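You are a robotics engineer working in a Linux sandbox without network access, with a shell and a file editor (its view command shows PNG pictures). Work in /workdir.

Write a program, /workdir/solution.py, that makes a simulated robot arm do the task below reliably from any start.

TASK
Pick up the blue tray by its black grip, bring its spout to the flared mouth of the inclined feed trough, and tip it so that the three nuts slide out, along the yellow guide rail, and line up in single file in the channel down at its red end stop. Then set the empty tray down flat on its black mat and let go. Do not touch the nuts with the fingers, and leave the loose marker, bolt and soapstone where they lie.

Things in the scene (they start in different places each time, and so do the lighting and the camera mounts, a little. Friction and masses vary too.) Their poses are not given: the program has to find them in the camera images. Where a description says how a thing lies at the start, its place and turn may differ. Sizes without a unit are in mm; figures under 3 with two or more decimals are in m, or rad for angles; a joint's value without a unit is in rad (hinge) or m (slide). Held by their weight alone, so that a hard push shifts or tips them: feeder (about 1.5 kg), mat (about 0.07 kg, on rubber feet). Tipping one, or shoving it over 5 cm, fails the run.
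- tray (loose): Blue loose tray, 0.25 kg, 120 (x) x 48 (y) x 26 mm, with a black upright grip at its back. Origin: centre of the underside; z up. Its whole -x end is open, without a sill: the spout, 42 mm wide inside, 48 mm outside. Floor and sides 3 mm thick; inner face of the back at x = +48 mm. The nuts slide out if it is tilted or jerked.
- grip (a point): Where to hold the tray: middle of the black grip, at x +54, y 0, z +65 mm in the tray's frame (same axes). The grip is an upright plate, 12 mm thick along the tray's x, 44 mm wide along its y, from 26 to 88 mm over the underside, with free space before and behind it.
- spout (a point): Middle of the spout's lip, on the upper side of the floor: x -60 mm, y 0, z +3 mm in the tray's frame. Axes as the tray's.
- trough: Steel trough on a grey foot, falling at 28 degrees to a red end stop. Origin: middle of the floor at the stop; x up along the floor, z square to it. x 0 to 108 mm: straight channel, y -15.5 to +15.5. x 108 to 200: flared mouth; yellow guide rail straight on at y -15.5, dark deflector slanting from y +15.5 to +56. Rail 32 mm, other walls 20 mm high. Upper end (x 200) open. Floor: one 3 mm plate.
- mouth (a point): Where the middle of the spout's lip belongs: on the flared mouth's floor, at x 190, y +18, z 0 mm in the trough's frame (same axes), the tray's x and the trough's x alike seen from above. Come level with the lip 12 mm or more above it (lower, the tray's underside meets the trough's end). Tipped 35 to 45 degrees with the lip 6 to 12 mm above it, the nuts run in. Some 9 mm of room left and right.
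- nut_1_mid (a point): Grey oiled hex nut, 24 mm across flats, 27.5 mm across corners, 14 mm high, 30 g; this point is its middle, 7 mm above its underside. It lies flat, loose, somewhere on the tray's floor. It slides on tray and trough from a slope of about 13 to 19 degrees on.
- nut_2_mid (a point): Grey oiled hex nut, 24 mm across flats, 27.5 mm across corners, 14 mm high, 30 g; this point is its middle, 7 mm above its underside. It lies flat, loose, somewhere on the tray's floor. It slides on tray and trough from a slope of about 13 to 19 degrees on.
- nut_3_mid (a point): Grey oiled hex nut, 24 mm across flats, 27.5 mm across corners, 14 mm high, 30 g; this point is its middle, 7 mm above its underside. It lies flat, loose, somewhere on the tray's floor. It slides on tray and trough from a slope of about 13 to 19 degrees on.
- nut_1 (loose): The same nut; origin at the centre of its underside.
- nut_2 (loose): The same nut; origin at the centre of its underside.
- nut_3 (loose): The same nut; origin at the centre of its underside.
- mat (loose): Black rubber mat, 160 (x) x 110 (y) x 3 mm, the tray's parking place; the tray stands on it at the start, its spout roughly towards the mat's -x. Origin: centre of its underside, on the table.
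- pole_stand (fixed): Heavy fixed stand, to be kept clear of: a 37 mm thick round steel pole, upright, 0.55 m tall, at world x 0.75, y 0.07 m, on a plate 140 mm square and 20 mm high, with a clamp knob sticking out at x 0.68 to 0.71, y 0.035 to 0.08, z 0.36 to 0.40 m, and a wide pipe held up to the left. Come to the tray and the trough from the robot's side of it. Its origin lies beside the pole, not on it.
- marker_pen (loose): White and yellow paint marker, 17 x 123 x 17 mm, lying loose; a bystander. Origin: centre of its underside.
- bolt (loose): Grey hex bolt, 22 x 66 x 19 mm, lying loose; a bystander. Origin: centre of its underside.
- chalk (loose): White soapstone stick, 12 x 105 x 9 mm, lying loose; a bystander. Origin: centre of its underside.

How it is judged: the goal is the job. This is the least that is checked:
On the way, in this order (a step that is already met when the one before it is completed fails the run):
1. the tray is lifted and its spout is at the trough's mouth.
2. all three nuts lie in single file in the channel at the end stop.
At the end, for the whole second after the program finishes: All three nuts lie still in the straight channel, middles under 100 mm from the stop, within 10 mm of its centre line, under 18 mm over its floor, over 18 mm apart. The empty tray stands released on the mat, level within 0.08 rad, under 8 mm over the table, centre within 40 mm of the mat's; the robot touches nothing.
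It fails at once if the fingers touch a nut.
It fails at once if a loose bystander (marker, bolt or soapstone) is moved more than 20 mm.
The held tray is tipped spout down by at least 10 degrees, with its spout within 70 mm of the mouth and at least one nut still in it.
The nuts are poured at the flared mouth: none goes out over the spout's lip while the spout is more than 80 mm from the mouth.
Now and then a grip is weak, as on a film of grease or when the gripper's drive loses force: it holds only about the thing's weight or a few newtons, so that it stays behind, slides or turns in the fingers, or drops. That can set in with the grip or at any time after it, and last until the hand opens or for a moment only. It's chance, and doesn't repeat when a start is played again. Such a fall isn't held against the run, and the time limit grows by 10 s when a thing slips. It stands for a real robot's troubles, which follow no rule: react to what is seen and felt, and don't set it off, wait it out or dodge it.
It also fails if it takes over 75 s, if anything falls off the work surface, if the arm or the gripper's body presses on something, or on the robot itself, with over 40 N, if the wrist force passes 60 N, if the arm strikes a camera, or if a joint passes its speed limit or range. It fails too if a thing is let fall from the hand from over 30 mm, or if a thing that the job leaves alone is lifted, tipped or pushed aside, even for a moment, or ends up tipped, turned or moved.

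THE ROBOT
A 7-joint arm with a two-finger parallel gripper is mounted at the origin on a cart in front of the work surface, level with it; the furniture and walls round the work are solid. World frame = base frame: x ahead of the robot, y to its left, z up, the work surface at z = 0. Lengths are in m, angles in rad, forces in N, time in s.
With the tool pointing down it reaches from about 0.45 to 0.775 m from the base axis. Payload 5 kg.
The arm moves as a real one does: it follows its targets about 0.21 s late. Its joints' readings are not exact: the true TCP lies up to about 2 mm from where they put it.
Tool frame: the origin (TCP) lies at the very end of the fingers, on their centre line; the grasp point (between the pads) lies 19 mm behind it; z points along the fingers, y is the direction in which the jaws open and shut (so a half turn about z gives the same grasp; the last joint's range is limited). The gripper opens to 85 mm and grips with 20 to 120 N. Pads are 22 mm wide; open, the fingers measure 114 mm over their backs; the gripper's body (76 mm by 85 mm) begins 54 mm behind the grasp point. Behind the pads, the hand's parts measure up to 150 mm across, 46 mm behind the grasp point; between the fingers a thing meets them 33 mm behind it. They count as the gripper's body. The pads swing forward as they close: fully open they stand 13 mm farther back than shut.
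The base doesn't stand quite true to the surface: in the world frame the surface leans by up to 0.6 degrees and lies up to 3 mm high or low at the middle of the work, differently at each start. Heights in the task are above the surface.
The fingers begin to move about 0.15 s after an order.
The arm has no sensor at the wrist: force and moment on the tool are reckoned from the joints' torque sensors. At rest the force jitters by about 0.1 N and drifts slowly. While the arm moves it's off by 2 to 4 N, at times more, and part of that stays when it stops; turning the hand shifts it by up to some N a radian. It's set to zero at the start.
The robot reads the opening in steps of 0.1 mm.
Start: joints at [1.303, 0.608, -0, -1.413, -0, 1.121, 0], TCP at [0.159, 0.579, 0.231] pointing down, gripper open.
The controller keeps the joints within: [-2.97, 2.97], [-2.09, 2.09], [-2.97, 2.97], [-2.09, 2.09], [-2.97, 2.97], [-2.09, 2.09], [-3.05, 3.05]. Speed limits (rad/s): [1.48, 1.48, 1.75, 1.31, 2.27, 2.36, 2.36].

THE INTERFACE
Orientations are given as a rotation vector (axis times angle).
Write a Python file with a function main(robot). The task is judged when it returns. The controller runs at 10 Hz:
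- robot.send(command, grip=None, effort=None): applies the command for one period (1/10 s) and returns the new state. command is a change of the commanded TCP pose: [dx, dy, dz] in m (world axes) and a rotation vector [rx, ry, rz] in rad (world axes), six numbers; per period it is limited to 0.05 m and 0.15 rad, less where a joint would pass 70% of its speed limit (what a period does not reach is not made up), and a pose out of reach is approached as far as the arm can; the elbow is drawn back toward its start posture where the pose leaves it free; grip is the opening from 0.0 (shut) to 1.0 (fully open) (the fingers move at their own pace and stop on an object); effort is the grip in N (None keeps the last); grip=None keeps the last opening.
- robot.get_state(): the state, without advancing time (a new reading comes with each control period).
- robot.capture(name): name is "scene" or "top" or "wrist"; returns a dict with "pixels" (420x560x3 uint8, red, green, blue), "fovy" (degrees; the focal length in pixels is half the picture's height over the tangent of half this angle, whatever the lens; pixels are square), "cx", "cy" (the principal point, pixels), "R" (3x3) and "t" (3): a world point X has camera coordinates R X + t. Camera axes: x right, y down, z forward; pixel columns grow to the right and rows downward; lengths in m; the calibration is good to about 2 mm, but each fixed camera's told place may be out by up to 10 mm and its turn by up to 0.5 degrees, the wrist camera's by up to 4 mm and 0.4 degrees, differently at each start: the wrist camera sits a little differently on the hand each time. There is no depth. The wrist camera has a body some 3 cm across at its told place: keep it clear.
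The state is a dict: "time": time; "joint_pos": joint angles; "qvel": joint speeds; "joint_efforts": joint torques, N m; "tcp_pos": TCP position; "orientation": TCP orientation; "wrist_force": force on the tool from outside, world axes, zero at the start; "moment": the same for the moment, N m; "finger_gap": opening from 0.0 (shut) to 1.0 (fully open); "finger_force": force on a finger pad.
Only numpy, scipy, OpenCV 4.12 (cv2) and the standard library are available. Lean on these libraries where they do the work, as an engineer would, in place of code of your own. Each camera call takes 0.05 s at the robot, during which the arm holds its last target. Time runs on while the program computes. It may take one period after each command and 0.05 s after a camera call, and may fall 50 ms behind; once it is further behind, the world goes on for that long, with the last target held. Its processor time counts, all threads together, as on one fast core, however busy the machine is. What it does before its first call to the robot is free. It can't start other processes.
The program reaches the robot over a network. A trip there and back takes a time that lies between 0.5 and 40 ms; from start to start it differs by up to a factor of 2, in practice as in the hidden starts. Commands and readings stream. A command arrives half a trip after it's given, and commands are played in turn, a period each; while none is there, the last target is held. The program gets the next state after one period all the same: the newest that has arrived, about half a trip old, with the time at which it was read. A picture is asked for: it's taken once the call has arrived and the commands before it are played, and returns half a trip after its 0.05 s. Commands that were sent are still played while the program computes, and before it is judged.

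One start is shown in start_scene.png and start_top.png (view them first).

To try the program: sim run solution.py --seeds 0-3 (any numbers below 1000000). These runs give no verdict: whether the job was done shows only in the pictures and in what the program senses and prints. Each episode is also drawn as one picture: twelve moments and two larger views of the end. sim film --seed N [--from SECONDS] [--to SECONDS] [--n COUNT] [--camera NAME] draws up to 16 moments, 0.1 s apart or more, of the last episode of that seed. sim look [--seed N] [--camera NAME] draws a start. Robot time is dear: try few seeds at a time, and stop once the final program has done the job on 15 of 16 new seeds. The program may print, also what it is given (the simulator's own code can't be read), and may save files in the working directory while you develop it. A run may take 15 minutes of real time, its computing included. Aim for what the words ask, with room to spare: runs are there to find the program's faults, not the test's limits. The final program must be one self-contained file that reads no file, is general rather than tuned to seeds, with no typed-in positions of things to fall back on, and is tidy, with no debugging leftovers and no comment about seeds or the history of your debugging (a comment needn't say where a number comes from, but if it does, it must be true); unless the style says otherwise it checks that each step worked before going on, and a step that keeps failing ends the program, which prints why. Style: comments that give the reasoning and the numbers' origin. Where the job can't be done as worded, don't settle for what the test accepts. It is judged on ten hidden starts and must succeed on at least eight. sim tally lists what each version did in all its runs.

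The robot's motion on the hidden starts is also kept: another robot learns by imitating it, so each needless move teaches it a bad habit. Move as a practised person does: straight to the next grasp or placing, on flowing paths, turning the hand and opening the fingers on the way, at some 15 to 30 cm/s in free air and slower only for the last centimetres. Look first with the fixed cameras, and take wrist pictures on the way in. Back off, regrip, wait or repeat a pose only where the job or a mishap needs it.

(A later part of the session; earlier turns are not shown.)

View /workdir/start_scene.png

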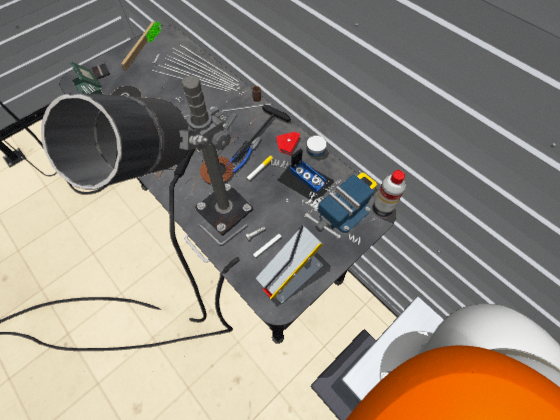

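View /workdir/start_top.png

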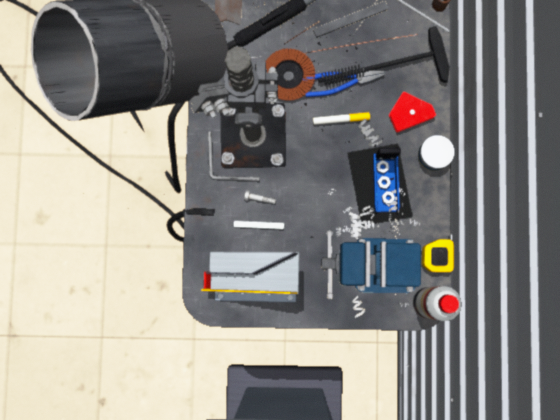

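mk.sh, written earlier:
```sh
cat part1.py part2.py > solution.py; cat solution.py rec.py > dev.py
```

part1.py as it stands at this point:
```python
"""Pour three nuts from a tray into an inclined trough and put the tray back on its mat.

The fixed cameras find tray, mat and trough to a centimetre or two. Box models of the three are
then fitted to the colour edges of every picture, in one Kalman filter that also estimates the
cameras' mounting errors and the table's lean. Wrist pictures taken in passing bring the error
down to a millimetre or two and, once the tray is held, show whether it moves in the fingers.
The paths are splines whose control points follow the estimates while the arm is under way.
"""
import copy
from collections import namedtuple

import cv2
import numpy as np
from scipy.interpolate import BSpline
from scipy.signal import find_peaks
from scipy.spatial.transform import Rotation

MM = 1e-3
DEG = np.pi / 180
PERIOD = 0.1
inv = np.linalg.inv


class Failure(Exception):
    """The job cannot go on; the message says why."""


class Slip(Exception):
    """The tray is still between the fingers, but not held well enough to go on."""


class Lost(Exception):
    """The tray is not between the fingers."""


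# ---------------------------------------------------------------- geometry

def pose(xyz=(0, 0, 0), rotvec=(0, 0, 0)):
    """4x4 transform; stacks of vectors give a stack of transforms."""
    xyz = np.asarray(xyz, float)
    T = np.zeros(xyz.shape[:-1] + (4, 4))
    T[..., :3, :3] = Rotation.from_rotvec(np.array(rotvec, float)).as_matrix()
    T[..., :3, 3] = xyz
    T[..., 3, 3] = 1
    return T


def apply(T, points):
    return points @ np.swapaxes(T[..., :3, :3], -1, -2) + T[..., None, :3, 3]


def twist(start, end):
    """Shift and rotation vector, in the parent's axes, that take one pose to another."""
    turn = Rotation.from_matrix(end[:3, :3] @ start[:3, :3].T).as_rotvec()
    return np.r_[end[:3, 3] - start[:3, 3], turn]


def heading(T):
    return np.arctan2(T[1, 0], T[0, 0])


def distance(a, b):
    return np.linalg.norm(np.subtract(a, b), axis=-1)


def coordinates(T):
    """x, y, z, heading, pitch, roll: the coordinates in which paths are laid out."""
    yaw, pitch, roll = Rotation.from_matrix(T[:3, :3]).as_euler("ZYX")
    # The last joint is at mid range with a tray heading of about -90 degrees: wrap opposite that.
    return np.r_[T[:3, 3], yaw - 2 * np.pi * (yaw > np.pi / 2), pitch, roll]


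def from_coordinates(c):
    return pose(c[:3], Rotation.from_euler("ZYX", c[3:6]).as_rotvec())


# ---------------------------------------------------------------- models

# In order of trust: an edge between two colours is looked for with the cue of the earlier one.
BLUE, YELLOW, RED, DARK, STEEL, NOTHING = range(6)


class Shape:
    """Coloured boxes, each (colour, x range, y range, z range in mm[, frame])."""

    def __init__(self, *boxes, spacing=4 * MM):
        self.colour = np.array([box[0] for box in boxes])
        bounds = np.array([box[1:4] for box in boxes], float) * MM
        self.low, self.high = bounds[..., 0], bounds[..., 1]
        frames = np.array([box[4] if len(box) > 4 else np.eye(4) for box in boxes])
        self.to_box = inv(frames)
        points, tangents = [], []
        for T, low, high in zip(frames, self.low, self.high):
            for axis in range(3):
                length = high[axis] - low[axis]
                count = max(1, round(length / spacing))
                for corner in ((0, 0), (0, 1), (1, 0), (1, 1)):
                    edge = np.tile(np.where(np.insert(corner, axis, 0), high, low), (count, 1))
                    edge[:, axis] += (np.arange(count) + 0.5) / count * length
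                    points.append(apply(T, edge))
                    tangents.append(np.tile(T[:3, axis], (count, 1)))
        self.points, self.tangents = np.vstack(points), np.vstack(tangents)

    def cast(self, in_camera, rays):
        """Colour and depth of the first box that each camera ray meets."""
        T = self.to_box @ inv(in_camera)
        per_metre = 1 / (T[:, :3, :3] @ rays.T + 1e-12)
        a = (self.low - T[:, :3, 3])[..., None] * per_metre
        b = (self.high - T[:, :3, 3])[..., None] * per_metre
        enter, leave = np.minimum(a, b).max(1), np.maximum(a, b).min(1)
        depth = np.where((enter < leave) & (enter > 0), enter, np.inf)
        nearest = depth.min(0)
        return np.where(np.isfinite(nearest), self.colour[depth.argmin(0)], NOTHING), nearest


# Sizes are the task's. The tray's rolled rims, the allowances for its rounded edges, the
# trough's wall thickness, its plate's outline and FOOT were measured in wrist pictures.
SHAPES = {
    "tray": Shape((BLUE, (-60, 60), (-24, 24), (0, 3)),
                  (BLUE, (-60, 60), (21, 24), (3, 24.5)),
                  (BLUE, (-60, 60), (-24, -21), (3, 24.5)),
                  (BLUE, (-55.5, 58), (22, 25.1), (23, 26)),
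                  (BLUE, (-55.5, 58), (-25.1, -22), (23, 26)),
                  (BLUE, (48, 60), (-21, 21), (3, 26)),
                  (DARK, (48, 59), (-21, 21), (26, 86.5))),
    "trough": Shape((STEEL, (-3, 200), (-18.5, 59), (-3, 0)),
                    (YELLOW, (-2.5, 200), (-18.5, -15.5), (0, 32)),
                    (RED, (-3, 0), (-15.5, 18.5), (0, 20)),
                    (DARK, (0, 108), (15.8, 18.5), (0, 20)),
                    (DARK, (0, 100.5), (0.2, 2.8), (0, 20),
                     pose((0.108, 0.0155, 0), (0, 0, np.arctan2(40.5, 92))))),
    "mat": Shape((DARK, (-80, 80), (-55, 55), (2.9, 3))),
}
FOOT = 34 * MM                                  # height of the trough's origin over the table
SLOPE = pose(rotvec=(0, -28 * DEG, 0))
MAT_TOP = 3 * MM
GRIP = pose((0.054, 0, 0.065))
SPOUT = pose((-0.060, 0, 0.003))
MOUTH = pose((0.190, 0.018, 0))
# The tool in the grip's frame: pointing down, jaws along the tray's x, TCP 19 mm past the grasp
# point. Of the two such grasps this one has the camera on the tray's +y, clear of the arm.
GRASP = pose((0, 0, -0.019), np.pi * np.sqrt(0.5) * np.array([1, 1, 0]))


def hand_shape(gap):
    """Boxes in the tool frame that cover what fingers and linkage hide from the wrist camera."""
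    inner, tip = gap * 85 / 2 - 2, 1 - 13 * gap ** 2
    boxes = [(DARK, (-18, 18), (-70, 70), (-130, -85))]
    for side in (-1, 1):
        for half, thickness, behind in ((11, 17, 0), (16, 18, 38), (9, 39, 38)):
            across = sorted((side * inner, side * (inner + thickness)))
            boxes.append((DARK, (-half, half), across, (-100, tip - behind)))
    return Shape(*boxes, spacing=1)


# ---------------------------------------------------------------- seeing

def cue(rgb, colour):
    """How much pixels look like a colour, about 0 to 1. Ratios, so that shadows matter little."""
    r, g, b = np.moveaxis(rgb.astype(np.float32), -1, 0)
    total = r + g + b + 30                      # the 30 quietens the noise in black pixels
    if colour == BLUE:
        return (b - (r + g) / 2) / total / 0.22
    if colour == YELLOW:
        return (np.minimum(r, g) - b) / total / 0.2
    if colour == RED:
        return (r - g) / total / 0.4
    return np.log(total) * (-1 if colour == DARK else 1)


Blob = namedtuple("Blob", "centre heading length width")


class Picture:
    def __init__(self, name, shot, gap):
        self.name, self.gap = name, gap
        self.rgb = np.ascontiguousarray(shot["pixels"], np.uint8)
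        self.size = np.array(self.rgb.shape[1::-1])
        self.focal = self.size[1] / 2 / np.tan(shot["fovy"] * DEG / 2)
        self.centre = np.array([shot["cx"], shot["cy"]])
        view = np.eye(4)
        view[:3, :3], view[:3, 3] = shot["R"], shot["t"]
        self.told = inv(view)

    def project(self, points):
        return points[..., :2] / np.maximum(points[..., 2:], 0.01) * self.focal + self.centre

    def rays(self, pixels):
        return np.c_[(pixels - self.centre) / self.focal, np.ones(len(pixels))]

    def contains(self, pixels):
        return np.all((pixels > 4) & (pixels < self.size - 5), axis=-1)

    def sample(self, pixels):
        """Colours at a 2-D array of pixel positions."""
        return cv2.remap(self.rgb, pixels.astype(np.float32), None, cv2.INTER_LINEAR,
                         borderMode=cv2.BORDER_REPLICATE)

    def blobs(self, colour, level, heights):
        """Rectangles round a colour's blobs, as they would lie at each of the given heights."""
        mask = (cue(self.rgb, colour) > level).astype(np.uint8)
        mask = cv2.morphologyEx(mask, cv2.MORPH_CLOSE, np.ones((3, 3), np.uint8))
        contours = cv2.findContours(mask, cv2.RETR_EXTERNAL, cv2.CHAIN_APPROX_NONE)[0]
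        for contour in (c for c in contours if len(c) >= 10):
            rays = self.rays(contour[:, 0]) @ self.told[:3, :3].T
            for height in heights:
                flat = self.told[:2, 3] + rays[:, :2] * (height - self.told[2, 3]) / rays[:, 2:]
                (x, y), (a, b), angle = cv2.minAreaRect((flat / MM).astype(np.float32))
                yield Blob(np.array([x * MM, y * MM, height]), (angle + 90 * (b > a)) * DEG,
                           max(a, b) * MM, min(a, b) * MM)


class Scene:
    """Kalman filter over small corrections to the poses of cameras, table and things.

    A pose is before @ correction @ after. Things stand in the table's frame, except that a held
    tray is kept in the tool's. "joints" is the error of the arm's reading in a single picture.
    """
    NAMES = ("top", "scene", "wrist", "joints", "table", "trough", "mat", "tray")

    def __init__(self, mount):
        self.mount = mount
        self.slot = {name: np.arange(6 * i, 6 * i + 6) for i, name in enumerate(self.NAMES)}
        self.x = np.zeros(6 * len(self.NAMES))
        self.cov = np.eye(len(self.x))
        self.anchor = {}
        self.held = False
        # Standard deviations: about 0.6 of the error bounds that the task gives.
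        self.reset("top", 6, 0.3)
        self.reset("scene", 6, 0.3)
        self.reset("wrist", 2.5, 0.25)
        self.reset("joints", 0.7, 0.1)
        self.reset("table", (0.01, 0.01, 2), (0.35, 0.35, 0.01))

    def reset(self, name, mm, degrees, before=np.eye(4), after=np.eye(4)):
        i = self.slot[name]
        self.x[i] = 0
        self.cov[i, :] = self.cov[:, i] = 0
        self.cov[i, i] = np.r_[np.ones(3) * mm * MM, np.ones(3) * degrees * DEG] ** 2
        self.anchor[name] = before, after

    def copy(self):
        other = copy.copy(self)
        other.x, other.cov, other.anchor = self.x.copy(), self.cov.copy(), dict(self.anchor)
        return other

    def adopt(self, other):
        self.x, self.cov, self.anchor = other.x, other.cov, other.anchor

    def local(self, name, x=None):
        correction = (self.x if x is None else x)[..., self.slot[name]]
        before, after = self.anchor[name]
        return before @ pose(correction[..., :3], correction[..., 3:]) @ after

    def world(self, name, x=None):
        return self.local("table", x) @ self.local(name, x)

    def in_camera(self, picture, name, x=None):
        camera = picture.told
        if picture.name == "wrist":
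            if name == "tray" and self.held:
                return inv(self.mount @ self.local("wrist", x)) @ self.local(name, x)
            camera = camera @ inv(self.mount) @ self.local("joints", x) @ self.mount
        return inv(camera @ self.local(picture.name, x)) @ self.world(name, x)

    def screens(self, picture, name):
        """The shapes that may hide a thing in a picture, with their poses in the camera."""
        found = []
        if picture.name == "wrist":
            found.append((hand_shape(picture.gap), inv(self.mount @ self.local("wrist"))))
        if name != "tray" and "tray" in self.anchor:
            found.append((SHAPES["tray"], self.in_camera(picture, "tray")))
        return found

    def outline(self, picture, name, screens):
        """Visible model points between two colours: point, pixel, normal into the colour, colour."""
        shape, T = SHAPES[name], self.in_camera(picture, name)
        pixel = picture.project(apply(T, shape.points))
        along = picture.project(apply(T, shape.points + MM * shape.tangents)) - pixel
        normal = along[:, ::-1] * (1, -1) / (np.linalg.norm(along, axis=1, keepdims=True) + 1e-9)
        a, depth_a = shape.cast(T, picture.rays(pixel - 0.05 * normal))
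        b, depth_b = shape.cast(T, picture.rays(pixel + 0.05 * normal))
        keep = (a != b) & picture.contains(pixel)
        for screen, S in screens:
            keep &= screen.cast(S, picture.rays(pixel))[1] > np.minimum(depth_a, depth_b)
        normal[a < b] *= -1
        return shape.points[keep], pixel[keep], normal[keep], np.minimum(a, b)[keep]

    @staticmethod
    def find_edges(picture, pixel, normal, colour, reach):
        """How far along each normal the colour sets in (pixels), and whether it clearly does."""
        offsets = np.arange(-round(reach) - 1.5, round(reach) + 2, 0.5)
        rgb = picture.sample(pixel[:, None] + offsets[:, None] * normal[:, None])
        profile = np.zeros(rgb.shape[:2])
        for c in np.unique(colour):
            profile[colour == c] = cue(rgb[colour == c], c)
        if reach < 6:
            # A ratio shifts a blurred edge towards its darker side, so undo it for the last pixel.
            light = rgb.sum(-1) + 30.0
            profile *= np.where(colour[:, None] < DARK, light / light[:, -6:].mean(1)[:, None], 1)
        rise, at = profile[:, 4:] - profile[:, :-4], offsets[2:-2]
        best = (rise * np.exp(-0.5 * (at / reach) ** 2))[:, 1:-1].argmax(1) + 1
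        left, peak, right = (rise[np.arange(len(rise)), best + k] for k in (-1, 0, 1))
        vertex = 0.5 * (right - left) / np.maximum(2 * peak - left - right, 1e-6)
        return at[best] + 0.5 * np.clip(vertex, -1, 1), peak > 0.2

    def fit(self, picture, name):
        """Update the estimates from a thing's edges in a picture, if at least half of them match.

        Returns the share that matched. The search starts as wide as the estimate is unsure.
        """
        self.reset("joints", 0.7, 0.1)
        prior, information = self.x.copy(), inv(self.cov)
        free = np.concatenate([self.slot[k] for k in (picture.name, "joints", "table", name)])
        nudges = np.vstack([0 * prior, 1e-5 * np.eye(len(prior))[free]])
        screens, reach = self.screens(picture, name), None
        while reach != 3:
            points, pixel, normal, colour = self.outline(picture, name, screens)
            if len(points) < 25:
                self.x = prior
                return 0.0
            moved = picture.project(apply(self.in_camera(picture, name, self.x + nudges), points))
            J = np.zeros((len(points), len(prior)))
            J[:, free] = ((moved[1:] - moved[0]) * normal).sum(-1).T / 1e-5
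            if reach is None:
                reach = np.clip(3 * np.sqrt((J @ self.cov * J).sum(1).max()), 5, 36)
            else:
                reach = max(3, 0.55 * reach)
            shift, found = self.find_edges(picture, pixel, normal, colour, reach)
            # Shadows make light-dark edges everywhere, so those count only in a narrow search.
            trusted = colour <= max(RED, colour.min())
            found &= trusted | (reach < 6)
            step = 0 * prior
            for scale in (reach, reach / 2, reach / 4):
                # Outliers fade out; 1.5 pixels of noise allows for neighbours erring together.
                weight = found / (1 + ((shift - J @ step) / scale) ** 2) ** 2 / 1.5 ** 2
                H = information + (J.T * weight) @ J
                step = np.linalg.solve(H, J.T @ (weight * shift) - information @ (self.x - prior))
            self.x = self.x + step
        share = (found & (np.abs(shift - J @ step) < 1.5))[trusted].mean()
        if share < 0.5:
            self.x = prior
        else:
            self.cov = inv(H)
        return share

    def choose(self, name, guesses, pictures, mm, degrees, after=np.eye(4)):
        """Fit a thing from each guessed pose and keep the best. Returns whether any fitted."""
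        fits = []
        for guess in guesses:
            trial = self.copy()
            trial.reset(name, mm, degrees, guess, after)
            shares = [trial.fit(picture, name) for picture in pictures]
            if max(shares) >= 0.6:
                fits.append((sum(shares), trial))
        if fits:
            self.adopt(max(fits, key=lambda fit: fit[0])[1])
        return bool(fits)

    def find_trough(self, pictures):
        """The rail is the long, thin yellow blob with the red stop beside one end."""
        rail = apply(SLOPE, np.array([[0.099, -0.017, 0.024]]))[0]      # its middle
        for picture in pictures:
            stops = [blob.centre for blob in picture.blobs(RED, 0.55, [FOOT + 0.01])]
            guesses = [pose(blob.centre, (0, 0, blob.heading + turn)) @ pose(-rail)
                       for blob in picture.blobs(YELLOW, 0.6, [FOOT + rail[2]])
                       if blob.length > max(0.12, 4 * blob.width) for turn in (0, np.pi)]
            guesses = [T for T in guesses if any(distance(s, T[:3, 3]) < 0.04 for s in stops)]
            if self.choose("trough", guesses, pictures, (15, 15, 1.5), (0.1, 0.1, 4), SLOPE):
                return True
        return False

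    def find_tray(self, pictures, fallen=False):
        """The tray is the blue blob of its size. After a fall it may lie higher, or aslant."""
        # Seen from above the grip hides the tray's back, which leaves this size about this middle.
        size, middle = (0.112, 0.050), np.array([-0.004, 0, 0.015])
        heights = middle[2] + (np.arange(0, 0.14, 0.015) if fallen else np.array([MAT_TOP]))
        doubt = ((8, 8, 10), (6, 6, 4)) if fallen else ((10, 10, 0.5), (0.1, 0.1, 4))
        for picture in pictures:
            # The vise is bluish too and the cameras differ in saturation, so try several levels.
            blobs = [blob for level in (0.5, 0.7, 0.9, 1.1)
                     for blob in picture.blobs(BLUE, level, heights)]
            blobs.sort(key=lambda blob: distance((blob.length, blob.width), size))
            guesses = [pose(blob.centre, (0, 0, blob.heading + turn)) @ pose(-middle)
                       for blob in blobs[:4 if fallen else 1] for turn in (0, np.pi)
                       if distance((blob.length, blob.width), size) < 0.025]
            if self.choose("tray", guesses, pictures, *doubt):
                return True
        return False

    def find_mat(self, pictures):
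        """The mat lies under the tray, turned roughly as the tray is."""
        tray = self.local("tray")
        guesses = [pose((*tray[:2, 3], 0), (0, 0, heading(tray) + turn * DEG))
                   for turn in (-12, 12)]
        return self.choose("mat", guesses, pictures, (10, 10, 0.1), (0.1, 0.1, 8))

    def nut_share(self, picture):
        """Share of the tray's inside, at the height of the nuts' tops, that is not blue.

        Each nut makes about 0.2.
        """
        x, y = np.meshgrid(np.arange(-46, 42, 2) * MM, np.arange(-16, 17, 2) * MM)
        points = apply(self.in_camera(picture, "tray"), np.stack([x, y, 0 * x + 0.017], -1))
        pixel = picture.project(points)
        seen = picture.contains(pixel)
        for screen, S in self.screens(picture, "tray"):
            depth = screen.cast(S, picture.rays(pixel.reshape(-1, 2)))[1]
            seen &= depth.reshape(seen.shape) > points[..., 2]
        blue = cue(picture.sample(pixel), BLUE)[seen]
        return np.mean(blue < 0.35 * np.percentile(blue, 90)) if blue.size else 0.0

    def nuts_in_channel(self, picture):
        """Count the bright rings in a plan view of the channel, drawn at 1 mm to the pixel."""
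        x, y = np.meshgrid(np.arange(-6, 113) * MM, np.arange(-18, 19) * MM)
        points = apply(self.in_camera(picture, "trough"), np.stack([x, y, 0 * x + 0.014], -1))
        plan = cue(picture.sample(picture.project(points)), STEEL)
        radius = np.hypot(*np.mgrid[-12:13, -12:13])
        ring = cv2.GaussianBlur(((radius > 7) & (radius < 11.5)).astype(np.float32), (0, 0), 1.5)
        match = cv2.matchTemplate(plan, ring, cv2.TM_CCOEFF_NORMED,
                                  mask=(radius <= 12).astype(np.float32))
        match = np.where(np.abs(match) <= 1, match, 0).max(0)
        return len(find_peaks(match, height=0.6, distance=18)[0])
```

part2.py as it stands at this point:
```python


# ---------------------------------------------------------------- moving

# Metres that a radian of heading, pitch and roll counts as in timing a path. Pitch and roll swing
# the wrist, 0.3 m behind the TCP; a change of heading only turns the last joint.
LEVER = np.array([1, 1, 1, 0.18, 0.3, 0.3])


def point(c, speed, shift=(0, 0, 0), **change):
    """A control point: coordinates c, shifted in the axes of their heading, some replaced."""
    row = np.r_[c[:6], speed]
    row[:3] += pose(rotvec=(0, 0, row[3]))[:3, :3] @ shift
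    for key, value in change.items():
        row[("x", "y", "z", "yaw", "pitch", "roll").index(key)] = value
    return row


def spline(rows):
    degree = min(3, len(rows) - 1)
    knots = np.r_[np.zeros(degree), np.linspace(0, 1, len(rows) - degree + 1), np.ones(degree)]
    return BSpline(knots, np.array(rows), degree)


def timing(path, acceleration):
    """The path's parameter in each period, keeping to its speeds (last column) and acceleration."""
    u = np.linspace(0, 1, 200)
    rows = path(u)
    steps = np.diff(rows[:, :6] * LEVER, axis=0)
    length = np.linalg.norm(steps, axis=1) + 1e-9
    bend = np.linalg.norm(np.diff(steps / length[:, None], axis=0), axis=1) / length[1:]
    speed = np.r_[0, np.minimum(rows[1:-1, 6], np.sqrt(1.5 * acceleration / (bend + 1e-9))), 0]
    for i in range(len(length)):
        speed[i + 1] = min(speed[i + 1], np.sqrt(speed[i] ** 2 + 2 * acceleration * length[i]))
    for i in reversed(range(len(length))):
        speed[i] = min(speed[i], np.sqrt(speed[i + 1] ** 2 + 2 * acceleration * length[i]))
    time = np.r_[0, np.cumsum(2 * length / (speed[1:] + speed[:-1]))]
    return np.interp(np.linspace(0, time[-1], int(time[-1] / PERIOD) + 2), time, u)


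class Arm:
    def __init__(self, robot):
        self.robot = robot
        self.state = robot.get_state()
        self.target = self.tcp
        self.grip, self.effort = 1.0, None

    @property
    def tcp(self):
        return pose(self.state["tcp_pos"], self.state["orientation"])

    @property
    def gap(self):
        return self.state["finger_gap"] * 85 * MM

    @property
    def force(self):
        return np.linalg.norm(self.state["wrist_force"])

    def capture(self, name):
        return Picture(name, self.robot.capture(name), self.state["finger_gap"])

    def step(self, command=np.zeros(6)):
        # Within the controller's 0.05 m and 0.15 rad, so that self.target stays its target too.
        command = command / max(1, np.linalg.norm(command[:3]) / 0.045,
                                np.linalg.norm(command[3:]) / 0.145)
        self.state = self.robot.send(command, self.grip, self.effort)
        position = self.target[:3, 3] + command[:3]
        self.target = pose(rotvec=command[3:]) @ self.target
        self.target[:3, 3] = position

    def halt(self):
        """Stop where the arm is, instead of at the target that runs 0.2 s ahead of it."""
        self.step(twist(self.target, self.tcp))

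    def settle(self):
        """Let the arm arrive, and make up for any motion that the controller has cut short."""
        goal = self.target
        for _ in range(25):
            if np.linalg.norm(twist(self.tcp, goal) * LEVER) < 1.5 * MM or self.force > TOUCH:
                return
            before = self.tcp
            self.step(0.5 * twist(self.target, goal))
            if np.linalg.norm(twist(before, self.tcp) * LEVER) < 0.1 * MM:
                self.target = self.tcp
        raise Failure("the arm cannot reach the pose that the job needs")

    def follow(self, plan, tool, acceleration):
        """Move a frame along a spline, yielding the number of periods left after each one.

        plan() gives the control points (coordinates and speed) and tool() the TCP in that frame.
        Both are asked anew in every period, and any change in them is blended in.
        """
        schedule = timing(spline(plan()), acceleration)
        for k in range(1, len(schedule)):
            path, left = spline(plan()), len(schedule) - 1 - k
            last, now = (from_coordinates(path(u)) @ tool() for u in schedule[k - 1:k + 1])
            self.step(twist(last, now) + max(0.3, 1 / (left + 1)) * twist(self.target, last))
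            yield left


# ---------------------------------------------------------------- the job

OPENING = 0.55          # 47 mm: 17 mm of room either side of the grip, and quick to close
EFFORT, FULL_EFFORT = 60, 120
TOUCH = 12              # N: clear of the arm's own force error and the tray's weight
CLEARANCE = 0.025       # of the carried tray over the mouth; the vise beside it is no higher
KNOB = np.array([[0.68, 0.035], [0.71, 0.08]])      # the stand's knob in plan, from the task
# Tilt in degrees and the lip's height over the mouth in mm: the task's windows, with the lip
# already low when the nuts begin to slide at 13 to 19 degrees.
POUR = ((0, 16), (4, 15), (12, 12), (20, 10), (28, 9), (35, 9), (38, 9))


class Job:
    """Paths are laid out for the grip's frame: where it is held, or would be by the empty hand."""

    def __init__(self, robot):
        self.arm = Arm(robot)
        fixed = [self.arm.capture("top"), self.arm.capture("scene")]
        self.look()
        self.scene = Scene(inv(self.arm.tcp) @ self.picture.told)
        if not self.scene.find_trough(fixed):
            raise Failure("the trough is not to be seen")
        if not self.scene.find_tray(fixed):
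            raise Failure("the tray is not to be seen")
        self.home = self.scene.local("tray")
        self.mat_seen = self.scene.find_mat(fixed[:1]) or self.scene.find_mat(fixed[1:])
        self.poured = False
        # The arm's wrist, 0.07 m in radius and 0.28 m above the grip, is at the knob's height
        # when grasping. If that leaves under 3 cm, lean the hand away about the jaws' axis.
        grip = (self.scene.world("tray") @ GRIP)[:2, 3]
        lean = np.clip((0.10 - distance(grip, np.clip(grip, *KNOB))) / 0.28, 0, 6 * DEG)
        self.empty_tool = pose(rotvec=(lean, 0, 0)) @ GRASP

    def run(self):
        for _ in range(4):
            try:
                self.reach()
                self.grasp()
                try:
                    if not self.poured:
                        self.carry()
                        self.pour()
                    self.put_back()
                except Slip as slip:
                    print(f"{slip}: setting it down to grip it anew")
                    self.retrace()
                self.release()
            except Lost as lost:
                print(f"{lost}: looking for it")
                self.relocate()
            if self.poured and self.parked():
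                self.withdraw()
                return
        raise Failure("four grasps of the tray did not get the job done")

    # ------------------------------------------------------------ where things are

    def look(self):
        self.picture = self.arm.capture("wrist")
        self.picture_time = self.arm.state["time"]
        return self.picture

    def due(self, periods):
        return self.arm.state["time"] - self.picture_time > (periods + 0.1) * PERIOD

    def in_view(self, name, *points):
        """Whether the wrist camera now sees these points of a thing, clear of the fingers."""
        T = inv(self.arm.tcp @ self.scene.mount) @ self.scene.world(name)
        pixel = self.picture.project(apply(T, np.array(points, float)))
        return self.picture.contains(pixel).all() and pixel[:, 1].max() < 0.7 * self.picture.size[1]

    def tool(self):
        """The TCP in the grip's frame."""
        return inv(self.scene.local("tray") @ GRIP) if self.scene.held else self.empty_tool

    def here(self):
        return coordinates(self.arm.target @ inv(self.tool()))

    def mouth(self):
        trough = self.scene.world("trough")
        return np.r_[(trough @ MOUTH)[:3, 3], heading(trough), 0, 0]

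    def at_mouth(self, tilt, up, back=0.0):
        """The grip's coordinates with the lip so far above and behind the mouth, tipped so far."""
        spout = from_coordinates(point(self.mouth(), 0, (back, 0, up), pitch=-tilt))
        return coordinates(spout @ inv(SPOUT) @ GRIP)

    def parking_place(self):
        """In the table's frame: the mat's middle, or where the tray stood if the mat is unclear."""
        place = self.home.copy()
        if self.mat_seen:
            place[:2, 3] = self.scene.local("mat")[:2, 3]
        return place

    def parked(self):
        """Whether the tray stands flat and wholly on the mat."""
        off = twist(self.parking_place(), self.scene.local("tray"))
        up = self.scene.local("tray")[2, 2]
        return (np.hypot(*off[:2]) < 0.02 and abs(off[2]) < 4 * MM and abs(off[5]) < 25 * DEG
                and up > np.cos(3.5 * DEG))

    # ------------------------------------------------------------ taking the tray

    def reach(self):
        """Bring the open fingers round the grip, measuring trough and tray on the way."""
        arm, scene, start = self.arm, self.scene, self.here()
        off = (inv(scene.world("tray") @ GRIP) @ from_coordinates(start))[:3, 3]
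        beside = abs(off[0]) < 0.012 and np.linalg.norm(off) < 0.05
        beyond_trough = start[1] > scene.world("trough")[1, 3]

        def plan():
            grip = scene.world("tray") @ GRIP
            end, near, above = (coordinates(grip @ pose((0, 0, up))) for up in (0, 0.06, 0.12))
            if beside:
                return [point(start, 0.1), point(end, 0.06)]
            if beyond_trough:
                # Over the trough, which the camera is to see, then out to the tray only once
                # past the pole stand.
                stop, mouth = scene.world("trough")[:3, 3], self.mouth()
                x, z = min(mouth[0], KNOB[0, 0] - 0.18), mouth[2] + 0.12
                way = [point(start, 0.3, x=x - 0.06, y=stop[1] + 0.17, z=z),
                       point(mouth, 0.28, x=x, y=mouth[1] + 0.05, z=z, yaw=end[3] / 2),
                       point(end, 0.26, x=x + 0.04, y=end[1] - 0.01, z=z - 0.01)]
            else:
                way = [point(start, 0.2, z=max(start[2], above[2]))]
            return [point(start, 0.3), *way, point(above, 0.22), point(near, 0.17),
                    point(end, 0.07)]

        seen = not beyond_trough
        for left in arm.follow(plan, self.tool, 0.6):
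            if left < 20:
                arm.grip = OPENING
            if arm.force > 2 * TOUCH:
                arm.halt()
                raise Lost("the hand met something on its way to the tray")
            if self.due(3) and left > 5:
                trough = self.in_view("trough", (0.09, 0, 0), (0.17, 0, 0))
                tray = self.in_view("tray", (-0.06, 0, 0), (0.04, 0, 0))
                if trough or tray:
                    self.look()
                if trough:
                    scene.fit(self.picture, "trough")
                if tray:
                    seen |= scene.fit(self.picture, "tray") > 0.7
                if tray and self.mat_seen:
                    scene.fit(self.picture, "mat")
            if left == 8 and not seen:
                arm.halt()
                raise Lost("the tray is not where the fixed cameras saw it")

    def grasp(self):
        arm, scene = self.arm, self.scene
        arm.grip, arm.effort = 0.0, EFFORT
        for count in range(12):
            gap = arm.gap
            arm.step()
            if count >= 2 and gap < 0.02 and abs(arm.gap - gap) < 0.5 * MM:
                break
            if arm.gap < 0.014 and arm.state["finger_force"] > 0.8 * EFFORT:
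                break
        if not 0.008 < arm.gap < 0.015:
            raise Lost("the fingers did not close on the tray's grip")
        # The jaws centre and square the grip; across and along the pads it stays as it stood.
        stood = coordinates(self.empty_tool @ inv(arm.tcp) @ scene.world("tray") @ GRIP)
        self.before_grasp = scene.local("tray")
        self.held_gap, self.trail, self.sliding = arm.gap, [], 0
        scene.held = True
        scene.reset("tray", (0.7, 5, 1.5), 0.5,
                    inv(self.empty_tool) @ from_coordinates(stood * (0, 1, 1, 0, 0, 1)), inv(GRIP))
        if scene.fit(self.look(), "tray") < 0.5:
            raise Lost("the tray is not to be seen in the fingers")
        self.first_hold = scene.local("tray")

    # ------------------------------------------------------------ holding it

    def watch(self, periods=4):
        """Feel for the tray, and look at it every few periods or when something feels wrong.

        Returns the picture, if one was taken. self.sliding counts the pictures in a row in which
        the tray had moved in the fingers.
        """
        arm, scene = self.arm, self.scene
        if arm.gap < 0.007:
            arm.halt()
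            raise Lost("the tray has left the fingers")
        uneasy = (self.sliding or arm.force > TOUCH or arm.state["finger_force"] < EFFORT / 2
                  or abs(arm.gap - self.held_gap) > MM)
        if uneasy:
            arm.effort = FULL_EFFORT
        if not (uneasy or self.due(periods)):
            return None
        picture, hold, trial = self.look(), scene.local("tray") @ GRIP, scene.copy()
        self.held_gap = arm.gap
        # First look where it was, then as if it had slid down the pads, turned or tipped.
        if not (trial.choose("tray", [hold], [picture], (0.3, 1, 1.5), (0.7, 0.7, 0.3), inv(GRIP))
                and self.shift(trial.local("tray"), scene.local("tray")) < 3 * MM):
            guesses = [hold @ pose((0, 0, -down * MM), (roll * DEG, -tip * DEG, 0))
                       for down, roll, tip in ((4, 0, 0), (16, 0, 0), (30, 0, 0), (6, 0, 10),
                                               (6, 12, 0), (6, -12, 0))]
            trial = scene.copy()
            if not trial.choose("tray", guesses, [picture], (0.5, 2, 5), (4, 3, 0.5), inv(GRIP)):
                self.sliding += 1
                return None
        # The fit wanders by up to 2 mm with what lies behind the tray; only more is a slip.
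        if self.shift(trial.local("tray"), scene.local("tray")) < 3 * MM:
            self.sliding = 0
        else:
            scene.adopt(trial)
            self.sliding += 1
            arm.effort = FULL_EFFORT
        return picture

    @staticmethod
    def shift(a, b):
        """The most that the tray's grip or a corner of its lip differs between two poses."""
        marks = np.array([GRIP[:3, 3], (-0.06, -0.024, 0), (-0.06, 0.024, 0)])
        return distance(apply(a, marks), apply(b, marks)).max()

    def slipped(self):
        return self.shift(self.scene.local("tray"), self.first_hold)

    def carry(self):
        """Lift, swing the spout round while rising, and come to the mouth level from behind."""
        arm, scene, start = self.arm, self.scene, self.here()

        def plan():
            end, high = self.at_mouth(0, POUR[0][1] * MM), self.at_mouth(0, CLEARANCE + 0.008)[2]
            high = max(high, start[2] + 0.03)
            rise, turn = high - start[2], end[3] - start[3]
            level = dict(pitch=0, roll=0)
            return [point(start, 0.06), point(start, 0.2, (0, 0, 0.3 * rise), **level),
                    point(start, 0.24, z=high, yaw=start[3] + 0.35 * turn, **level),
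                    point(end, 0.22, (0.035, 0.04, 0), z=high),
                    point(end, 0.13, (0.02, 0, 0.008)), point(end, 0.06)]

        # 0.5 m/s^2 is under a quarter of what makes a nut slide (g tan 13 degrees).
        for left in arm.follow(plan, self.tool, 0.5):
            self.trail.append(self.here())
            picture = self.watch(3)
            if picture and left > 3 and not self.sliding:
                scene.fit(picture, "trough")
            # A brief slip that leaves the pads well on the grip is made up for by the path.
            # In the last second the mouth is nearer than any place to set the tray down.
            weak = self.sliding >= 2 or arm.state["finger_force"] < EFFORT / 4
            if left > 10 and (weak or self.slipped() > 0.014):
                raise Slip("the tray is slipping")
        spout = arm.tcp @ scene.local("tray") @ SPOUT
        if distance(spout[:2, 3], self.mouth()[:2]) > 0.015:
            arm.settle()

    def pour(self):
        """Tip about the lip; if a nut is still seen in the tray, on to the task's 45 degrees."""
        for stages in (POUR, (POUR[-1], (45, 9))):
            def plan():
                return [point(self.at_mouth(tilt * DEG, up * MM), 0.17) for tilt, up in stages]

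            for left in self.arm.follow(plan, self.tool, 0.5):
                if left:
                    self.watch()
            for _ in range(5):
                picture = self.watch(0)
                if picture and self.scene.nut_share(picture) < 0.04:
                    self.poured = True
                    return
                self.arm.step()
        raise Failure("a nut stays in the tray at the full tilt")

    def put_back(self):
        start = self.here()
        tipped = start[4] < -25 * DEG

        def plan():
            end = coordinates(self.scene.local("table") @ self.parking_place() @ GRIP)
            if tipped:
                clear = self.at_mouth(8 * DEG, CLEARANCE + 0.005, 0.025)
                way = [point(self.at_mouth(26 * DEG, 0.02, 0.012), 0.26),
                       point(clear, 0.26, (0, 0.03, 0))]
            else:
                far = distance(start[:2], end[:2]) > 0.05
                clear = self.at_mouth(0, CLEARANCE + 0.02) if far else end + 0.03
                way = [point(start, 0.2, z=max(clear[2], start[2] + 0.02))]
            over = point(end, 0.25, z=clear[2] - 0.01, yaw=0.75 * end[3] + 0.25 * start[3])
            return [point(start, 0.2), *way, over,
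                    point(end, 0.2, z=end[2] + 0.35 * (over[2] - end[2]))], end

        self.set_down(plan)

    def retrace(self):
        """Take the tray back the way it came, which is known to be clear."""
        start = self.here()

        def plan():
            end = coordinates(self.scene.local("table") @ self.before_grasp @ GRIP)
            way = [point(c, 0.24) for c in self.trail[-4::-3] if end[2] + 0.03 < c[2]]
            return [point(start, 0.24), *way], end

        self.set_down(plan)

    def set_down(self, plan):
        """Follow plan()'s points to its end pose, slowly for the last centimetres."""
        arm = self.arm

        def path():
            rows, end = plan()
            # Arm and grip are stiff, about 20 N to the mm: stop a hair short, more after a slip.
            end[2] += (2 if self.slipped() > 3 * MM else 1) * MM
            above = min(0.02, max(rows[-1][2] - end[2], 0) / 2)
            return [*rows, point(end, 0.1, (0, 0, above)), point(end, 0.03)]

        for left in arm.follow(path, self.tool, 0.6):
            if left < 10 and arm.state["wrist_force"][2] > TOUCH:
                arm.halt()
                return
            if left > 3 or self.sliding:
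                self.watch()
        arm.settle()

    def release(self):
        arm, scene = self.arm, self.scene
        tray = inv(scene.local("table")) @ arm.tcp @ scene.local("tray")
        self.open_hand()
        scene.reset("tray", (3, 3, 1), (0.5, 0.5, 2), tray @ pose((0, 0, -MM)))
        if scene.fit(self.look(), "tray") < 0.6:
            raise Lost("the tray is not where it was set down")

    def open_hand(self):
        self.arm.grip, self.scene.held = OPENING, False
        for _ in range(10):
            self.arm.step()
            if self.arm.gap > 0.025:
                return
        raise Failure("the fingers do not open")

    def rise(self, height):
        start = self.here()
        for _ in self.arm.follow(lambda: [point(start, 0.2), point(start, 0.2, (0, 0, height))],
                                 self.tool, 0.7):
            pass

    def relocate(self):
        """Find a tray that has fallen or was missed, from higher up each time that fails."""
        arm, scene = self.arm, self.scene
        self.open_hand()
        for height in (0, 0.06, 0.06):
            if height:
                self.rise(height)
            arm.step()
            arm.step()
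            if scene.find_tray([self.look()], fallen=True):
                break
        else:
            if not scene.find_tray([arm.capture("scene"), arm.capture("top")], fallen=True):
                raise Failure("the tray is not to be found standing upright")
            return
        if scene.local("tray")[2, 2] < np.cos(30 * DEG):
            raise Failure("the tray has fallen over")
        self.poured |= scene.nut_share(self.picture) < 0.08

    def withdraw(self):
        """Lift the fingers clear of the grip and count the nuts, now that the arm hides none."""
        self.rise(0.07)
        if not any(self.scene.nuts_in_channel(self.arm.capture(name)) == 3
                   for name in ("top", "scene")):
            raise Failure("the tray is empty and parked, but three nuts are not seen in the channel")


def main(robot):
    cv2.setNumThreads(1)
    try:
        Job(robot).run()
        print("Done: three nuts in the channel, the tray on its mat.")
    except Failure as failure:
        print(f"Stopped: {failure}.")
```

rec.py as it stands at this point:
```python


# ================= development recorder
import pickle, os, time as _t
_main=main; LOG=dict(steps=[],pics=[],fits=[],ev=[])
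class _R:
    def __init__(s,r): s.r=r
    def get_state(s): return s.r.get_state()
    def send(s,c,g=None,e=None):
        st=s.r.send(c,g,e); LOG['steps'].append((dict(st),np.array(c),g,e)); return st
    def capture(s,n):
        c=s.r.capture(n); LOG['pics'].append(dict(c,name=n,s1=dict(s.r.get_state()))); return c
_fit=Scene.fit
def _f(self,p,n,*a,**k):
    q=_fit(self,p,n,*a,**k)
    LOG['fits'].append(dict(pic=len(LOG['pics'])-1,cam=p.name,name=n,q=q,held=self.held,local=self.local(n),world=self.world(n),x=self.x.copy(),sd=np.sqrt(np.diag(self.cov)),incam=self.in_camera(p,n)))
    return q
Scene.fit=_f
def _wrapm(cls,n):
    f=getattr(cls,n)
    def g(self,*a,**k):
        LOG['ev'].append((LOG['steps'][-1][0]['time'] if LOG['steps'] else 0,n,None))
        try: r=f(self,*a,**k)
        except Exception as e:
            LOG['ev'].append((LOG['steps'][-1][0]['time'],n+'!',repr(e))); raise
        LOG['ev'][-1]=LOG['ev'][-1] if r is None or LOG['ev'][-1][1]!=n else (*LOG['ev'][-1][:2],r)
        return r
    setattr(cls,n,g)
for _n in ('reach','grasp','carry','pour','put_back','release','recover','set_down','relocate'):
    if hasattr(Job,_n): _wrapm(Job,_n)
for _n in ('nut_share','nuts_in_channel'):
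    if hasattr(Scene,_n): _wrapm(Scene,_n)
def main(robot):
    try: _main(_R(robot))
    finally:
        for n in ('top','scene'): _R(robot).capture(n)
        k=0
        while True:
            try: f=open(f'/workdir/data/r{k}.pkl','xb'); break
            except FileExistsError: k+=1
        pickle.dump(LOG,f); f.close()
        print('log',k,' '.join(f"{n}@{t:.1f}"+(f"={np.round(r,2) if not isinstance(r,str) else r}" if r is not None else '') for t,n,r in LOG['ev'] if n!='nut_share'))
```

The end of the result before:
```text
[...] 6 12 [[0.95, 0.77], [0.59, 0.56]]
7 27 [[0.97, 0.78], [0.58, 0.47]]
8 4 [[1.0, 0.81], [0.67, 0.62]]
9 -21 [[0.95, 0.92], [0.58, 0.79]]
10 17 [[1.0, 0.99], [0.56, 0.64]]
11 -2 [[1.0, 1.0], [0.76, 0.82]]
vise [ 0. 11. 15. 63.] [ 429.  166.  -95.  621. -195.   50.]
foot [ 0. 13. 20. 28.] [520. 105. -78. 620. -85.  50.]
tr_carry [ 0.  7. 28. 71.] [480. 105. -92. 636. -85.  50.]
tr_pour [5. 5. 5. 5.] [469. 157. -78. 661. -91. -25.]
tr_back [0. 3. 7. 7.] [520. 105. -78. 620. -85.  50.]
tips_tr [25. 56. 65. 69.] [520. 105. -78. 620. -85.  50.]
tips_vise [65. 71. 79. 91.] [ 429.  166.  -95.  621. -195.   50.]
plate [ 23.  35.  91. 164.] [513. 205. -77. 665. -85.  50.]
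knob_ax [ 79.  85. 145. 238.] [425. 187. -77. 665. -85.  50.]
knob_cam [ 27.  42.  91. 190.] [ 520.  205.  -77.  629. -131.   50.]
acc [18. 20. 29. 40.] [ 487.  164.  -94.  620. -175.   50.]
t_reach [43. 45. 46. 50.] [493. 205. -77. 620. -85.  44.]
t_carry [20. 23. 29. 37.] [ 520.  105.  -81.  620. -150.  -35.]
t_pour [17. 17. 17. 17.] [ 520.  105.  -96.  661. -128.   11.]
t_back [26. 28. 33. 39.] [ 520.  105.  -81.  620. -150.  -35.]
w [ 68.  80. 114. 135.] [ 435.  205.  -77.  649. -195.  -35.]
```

```bash
cd /workdir; python3 - <<'E'
s=open('part1.py').read()
def rep(a,b):
    global s
    assert s.count(a)==1,a
    s=s.replace(a,b)
rep("mm, degrees, after=np.eye(4)):","mm, degrees, after=np.eye(4), bonus=None):")
rep('''                fits.append((sum(shares), trial))
''','''                extra = sum(bonus(trial, picture) for picture in pictures) if bonus else 0
                fits.append((sum(shares) + extra, trial))
''')
rep("pictures, *doubt):","pictures, *doubt, bonus=Scene.grip_darkness):")
rep('''    def find_mat(''','''    def grip_darkness(self, picture):
        """The tray's outline is much the same either way round; the black grip is not."""
        y, z = np.meshgrid(np.linspace(-0.015, 0.015, 5), np.linspace(0.035, 0.08, 7))
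        points = apply(self.in_camera(picture, "tray"), np.stack([0 * y + GRIP[0, 3], y, z], -1))
        return 0.5 * cue(picture.sample(picture.project(points)), DARK).mean()

    def find_mat(''')
open('part1.py','w').write(s)
s=open('part2.py').read()
rep('''CLEARANCE = 0.025       # of the carried tray over the mouth; the vise beside it is no higher
''','''CLEARANCE = 0.045       # of the travelling lip over the mouth: the rail's top is 34 mm over it
''')
a=s.index("            end, high = self.at_mouth(0, POUR");b=s.index("        # 0.5 m/s^2")
s=s[:a]+'''            end = self.at_mouth(0, POUR[0][1] * MM)
            return [point(start, 0.06), *self.swing(start, self.at_mouth(0, CLEARANCE, 0.03)),
                    point(end, 0.13, (0.018, 0, 0.008)), point(end, 0.06)]

'''+s[b:]
rep('''    def carry(self):''','''    @staticmethod
    def swing(low, high):
        """Control points from a place on the table up to a pose at travelling height.

        The spout sweeps close by vise and trough, so most of the rise comes before the turn.
        """
        top = max(high[2], low[2] + 0.03)
        level = dict(pitch=0, roll=0)
        return [point(low, 0.22, z=low[2] + 0.45 * (top - low[2]), **level),
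                point(low, 0.26, z=top, yaw=low[3] + 0.12 * (high[3] - low[3]), **level),
                point(low + (high - low) * (0.3, 0.6, 0, 0.6, 0, 0), 0.24, z=top, **level),
                point(high, 0.2)]

    def carry(self):''')
a=s.index("            if tipped:");b=s.index("        self.set_down(plan)")
s=s[:a]+'''            if tipped:
                way = [point(self.at_mouth(26 * DEG, 0.025, 0.012), 0.26),
                       *self.swing(end, self.at_mouth(8 * DEG, CLEARANCE, 0.03))[::-1]]
            else:
                far = distance(start[:2], end[:2]) > 0.04
                high = self.at_mouth(0, CLEARANCE)[2] if far else end[2] + 0.03
                way = self.swing(end, point(start, 0, z=max(high, start[2] + 0.02))[:6])[::-1]
            return [point(start, 0.2), *way], end

'''+s[b:]
open('part2.py','w').write(s)
s=open('kin.py').read()
rep("    j.home=","    if bd(apply(inv(S.world('trough'))@S.world('tray'),np.array([[a,b,.12] for a in (-.06,0,.054) for b in (-.04,0,.04)])),(0,-.02,-.02),(.2,.06,.03))<.025: continue\n    j.home=")
rep("range(80)","range(150)")
open('kin.py','w').write(s)
E
sh mk.sh; OMP_NUM_THREADS=1 python3 kin.py
```

```text
vise [14. 15. 16. 65.] [425. 105. -80. 620. -85. -10.]
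foot [21. 30. 31. 34.] [520. 105. -89. 665. -85.  50.]
tr_carry [13. 22. 33. 73.] [520. 105. -96. 665. -85.  50.]
tr_pour [5. 5. 5. 5.] [469. 157. -78. 661. -91. -25.]
tr_back [10. 10. 10. 10.] [ 474.  205.  -77.  627. -195.   -2.]
tips_tr [50. 61. 65. 69.] [520. 105. -96. 665. -85. -35.]
tips_vise [63. 69. 77. 91.] [ 425.  105.  -96.  620. -156.  -35.]
plate [ 23.  31.  92. 170.] [442. 205. -96. 665. -85.  50.]
knob_ax [ 79.  80. 151. 246.] [438. 105. -96. 665. -85.  50.]
knob_cam [ 29.  41.  92. 191.] [513. 205. -77. 665. -85.  50.]
acc [14. 21. 30. 46.] [ 520.  155.  -77.  620. -111.  -35.]
t_reach [43. 45. 46. 50.] [493. 205. -77. 620. -85.  44.]
t_carry [22. 25. 31. 38.] [ 520.  155.  -77.  620. -111.  -35.]
t_pour [17. 17. 17. 17.] [ 520.  105.  -96.  661. -128.   11.]
t_back [30. 33. 38. 44.] [ 520.  155.  -77.  620. -111.  -35.]
w [ 76.  95. 123. 135.] [ 435.  205.  -77.  649. -195.  -35.]
```

```bash
cd /workdir; python3 - <<'E'
s=open('rec.py').read()
s=s.replace("('reach','grasp','carry','pour','put_back','release','recover','set_down','relocate')","('reach','grasp','carry','pour','put_back','release','retrace','relocate','withdraw')")
s=s.replace("def main(robot):","""_w=Job.watch
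def _ww(self,*a):
    n=len(LOG['pics']);r=_w(self,*a)
    if len(LOG['pics'])>n: LOG.setdefault('watch',[]).append((self.arm.state['time'],self.sliding,self.slipped(),r is not None))
    return r
Job.watch=_ww
def main(robot):""")
s=s.replace("        print('log'","        print('slid',[(round(t,1),n,round(float(d)*1e3,1),ok) for t,n,d,ok in LOG.get('watch',[]) if n])\n        print('log'")
open('rec.py','w').write(s)
E
sh mk.sh; sim run dev.py --seeds 10-17 | grep -v -e drawn -e printed; python3 summ.py 10 17
```

View /workdir/z.png

```text
seed 10: ran (17.53 s, 0.07 s of it while the program computed)
  peaks (forces smoothed over 0.04 s; joint_speed as a share of its limit): {'wrist_N': 10.15, 'joint_speed': 0.55}
    Done: three nuts in the channel, the tray on its mat.
    slid []
    log 10 reach@0.0 grasp@5.0 carry@5.5 pour@8.9 put_back@10.9 release@15.0 withdraw@15.3 nuts_in_channel@16.1=3
seed 11: ran (17.41 s, 0.07 s of it while the program computed)
  peaks (forces smoothed over 0.04 s; joint_speed as a share of its limit): {'wrist_N': 8.02, 'joint_speed': 0.56}
    Done: three nuts in the channel, the tray on its mat.
    slid []
    log 13 reach@0.0 grasp@5.0 carry@5.5 pour@8.8 put_back@10.8 release@14.9 withdraw@15.2 nuts_in_channel@15.9=3
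seed 12: ran (17.96 s, 0.07 s of it while the program computed)
  peaks (forces smoothed over 0.04 s; joint_speed as a share of its limit): {'wrist_N': 8.11, 'joint_speed': 0.53}
    Done: three nuts in the channel, the tray on its mat.
    slid []
    log 12 reach@0.0 grasp@5.2 carry@5.7 pour@9.2 put_back@11.2 release@15.4 withdraw@15.7 nuts_in_channel@16.5=3
seed 13: ran (17.16 s, 0.07 s of it while the program computed)
  peaks (forces smoothed over 0.04 s; joint_speed as a share of its limit): {'wrist_N': 7.54, 'joint_speed': 0.51}
    Done: three nuts in the channel, the tray on its mat.
    slid []
    log 11 reach@0.0 grasp@5.0 carry@5.5 pour@8.7 put_back@10.7 release@14.6 withdraw@14.9 nuts_in_channel@15.7=3
seed 14: ran (18.24 s, 0.12 s of it while the program computed)
  peaks (forces smoothed over 0.04 s; joint_speed as a share of its limit): {'wrist_N': 9.16, 'joint_speed': 0.56}
    Done: three nuts in the channel, the tray on its mat.
    slid []
    log 14 reach@0.0 grasp@5.4 carry@5.9 pour@9.4 put_back@11.4 release@15.6 withdraw@15.9 nuts_in_channel@16.6=2 nuts_in_channel@16.6=3
seed 15: ran (17.73 s, 0.07 s of it while the program computed)
  peaks (forces smoothed over 0.04 s; joint_speed as a share of its limit): {'wrist_N': 9.69, 'joint_speed': 0.55}
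    Done: three nuts in the channel, the tray on its mat.
    slid []
    log 17 reach@0.0 grasp@5.0 carry@5.5 pour@9.1 put_back@11.0 release@15.2 withdraw@15.5 nuts_in_channel@16.3=3
seed 16: ran (17.77 s, 0.07 s of it while the program computed)
  peaks (forces smoothed over 0.04 s; joint_speed as a share of its limit): {'wrist_N': 8.03, 'joint_speed': 0.56}
    Done: three nuts in the channel, the tray on its mat.
    slid []
    log 15 reach@0.0 grasp@5.5 carry@6.0 pour@9.2 put_back@11.2 release@15.2 withdraw@15.5 nuts_in_channel@16.3=3
seed 17: ran (19.18 s, 0.07 s of it while the program computed)
  peaks (forces smoothed over 0.04 s; joint_speed as a share of its limit): {'wrist_N': 9.83, 'joint_speed': 0.56}
    Done: three nuts in the channel, the tray on its mat.
    slid []
    log 16 reach@0.0 grasp@5.2 carry@5.7 pour@9.9 put_back@11.9 release@16.6 withdraw@16.9 nuts_in_channel@17.7=3
8 run
10 minq 0.89 inhand0 [-0.1  0.1 -0.4  0.1  0.5 -0.1] dmax [0.3 1.9 1.  0.2 0.1 0.3] foot 33.9 mouth [484.9  28.4 123.3] grip [681.5 -97.9] knob 134 71 Fmin 58 q4 -1.84 q7 -2.05
Traceback (most recent call last):
  File "/workdir/summ.py", line 18, in <module>
    c=L['pics'][-2];p=Picture('top',c);u=p.project(apply(inv(p.told)@tr['world'],np.array([[.08,0,0]])))[0].astype(int)
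                      ~~~~~~~^^^^^^^^^
TypeError: Picture.__init__() missing 1 required positional argument: 'gap'
```

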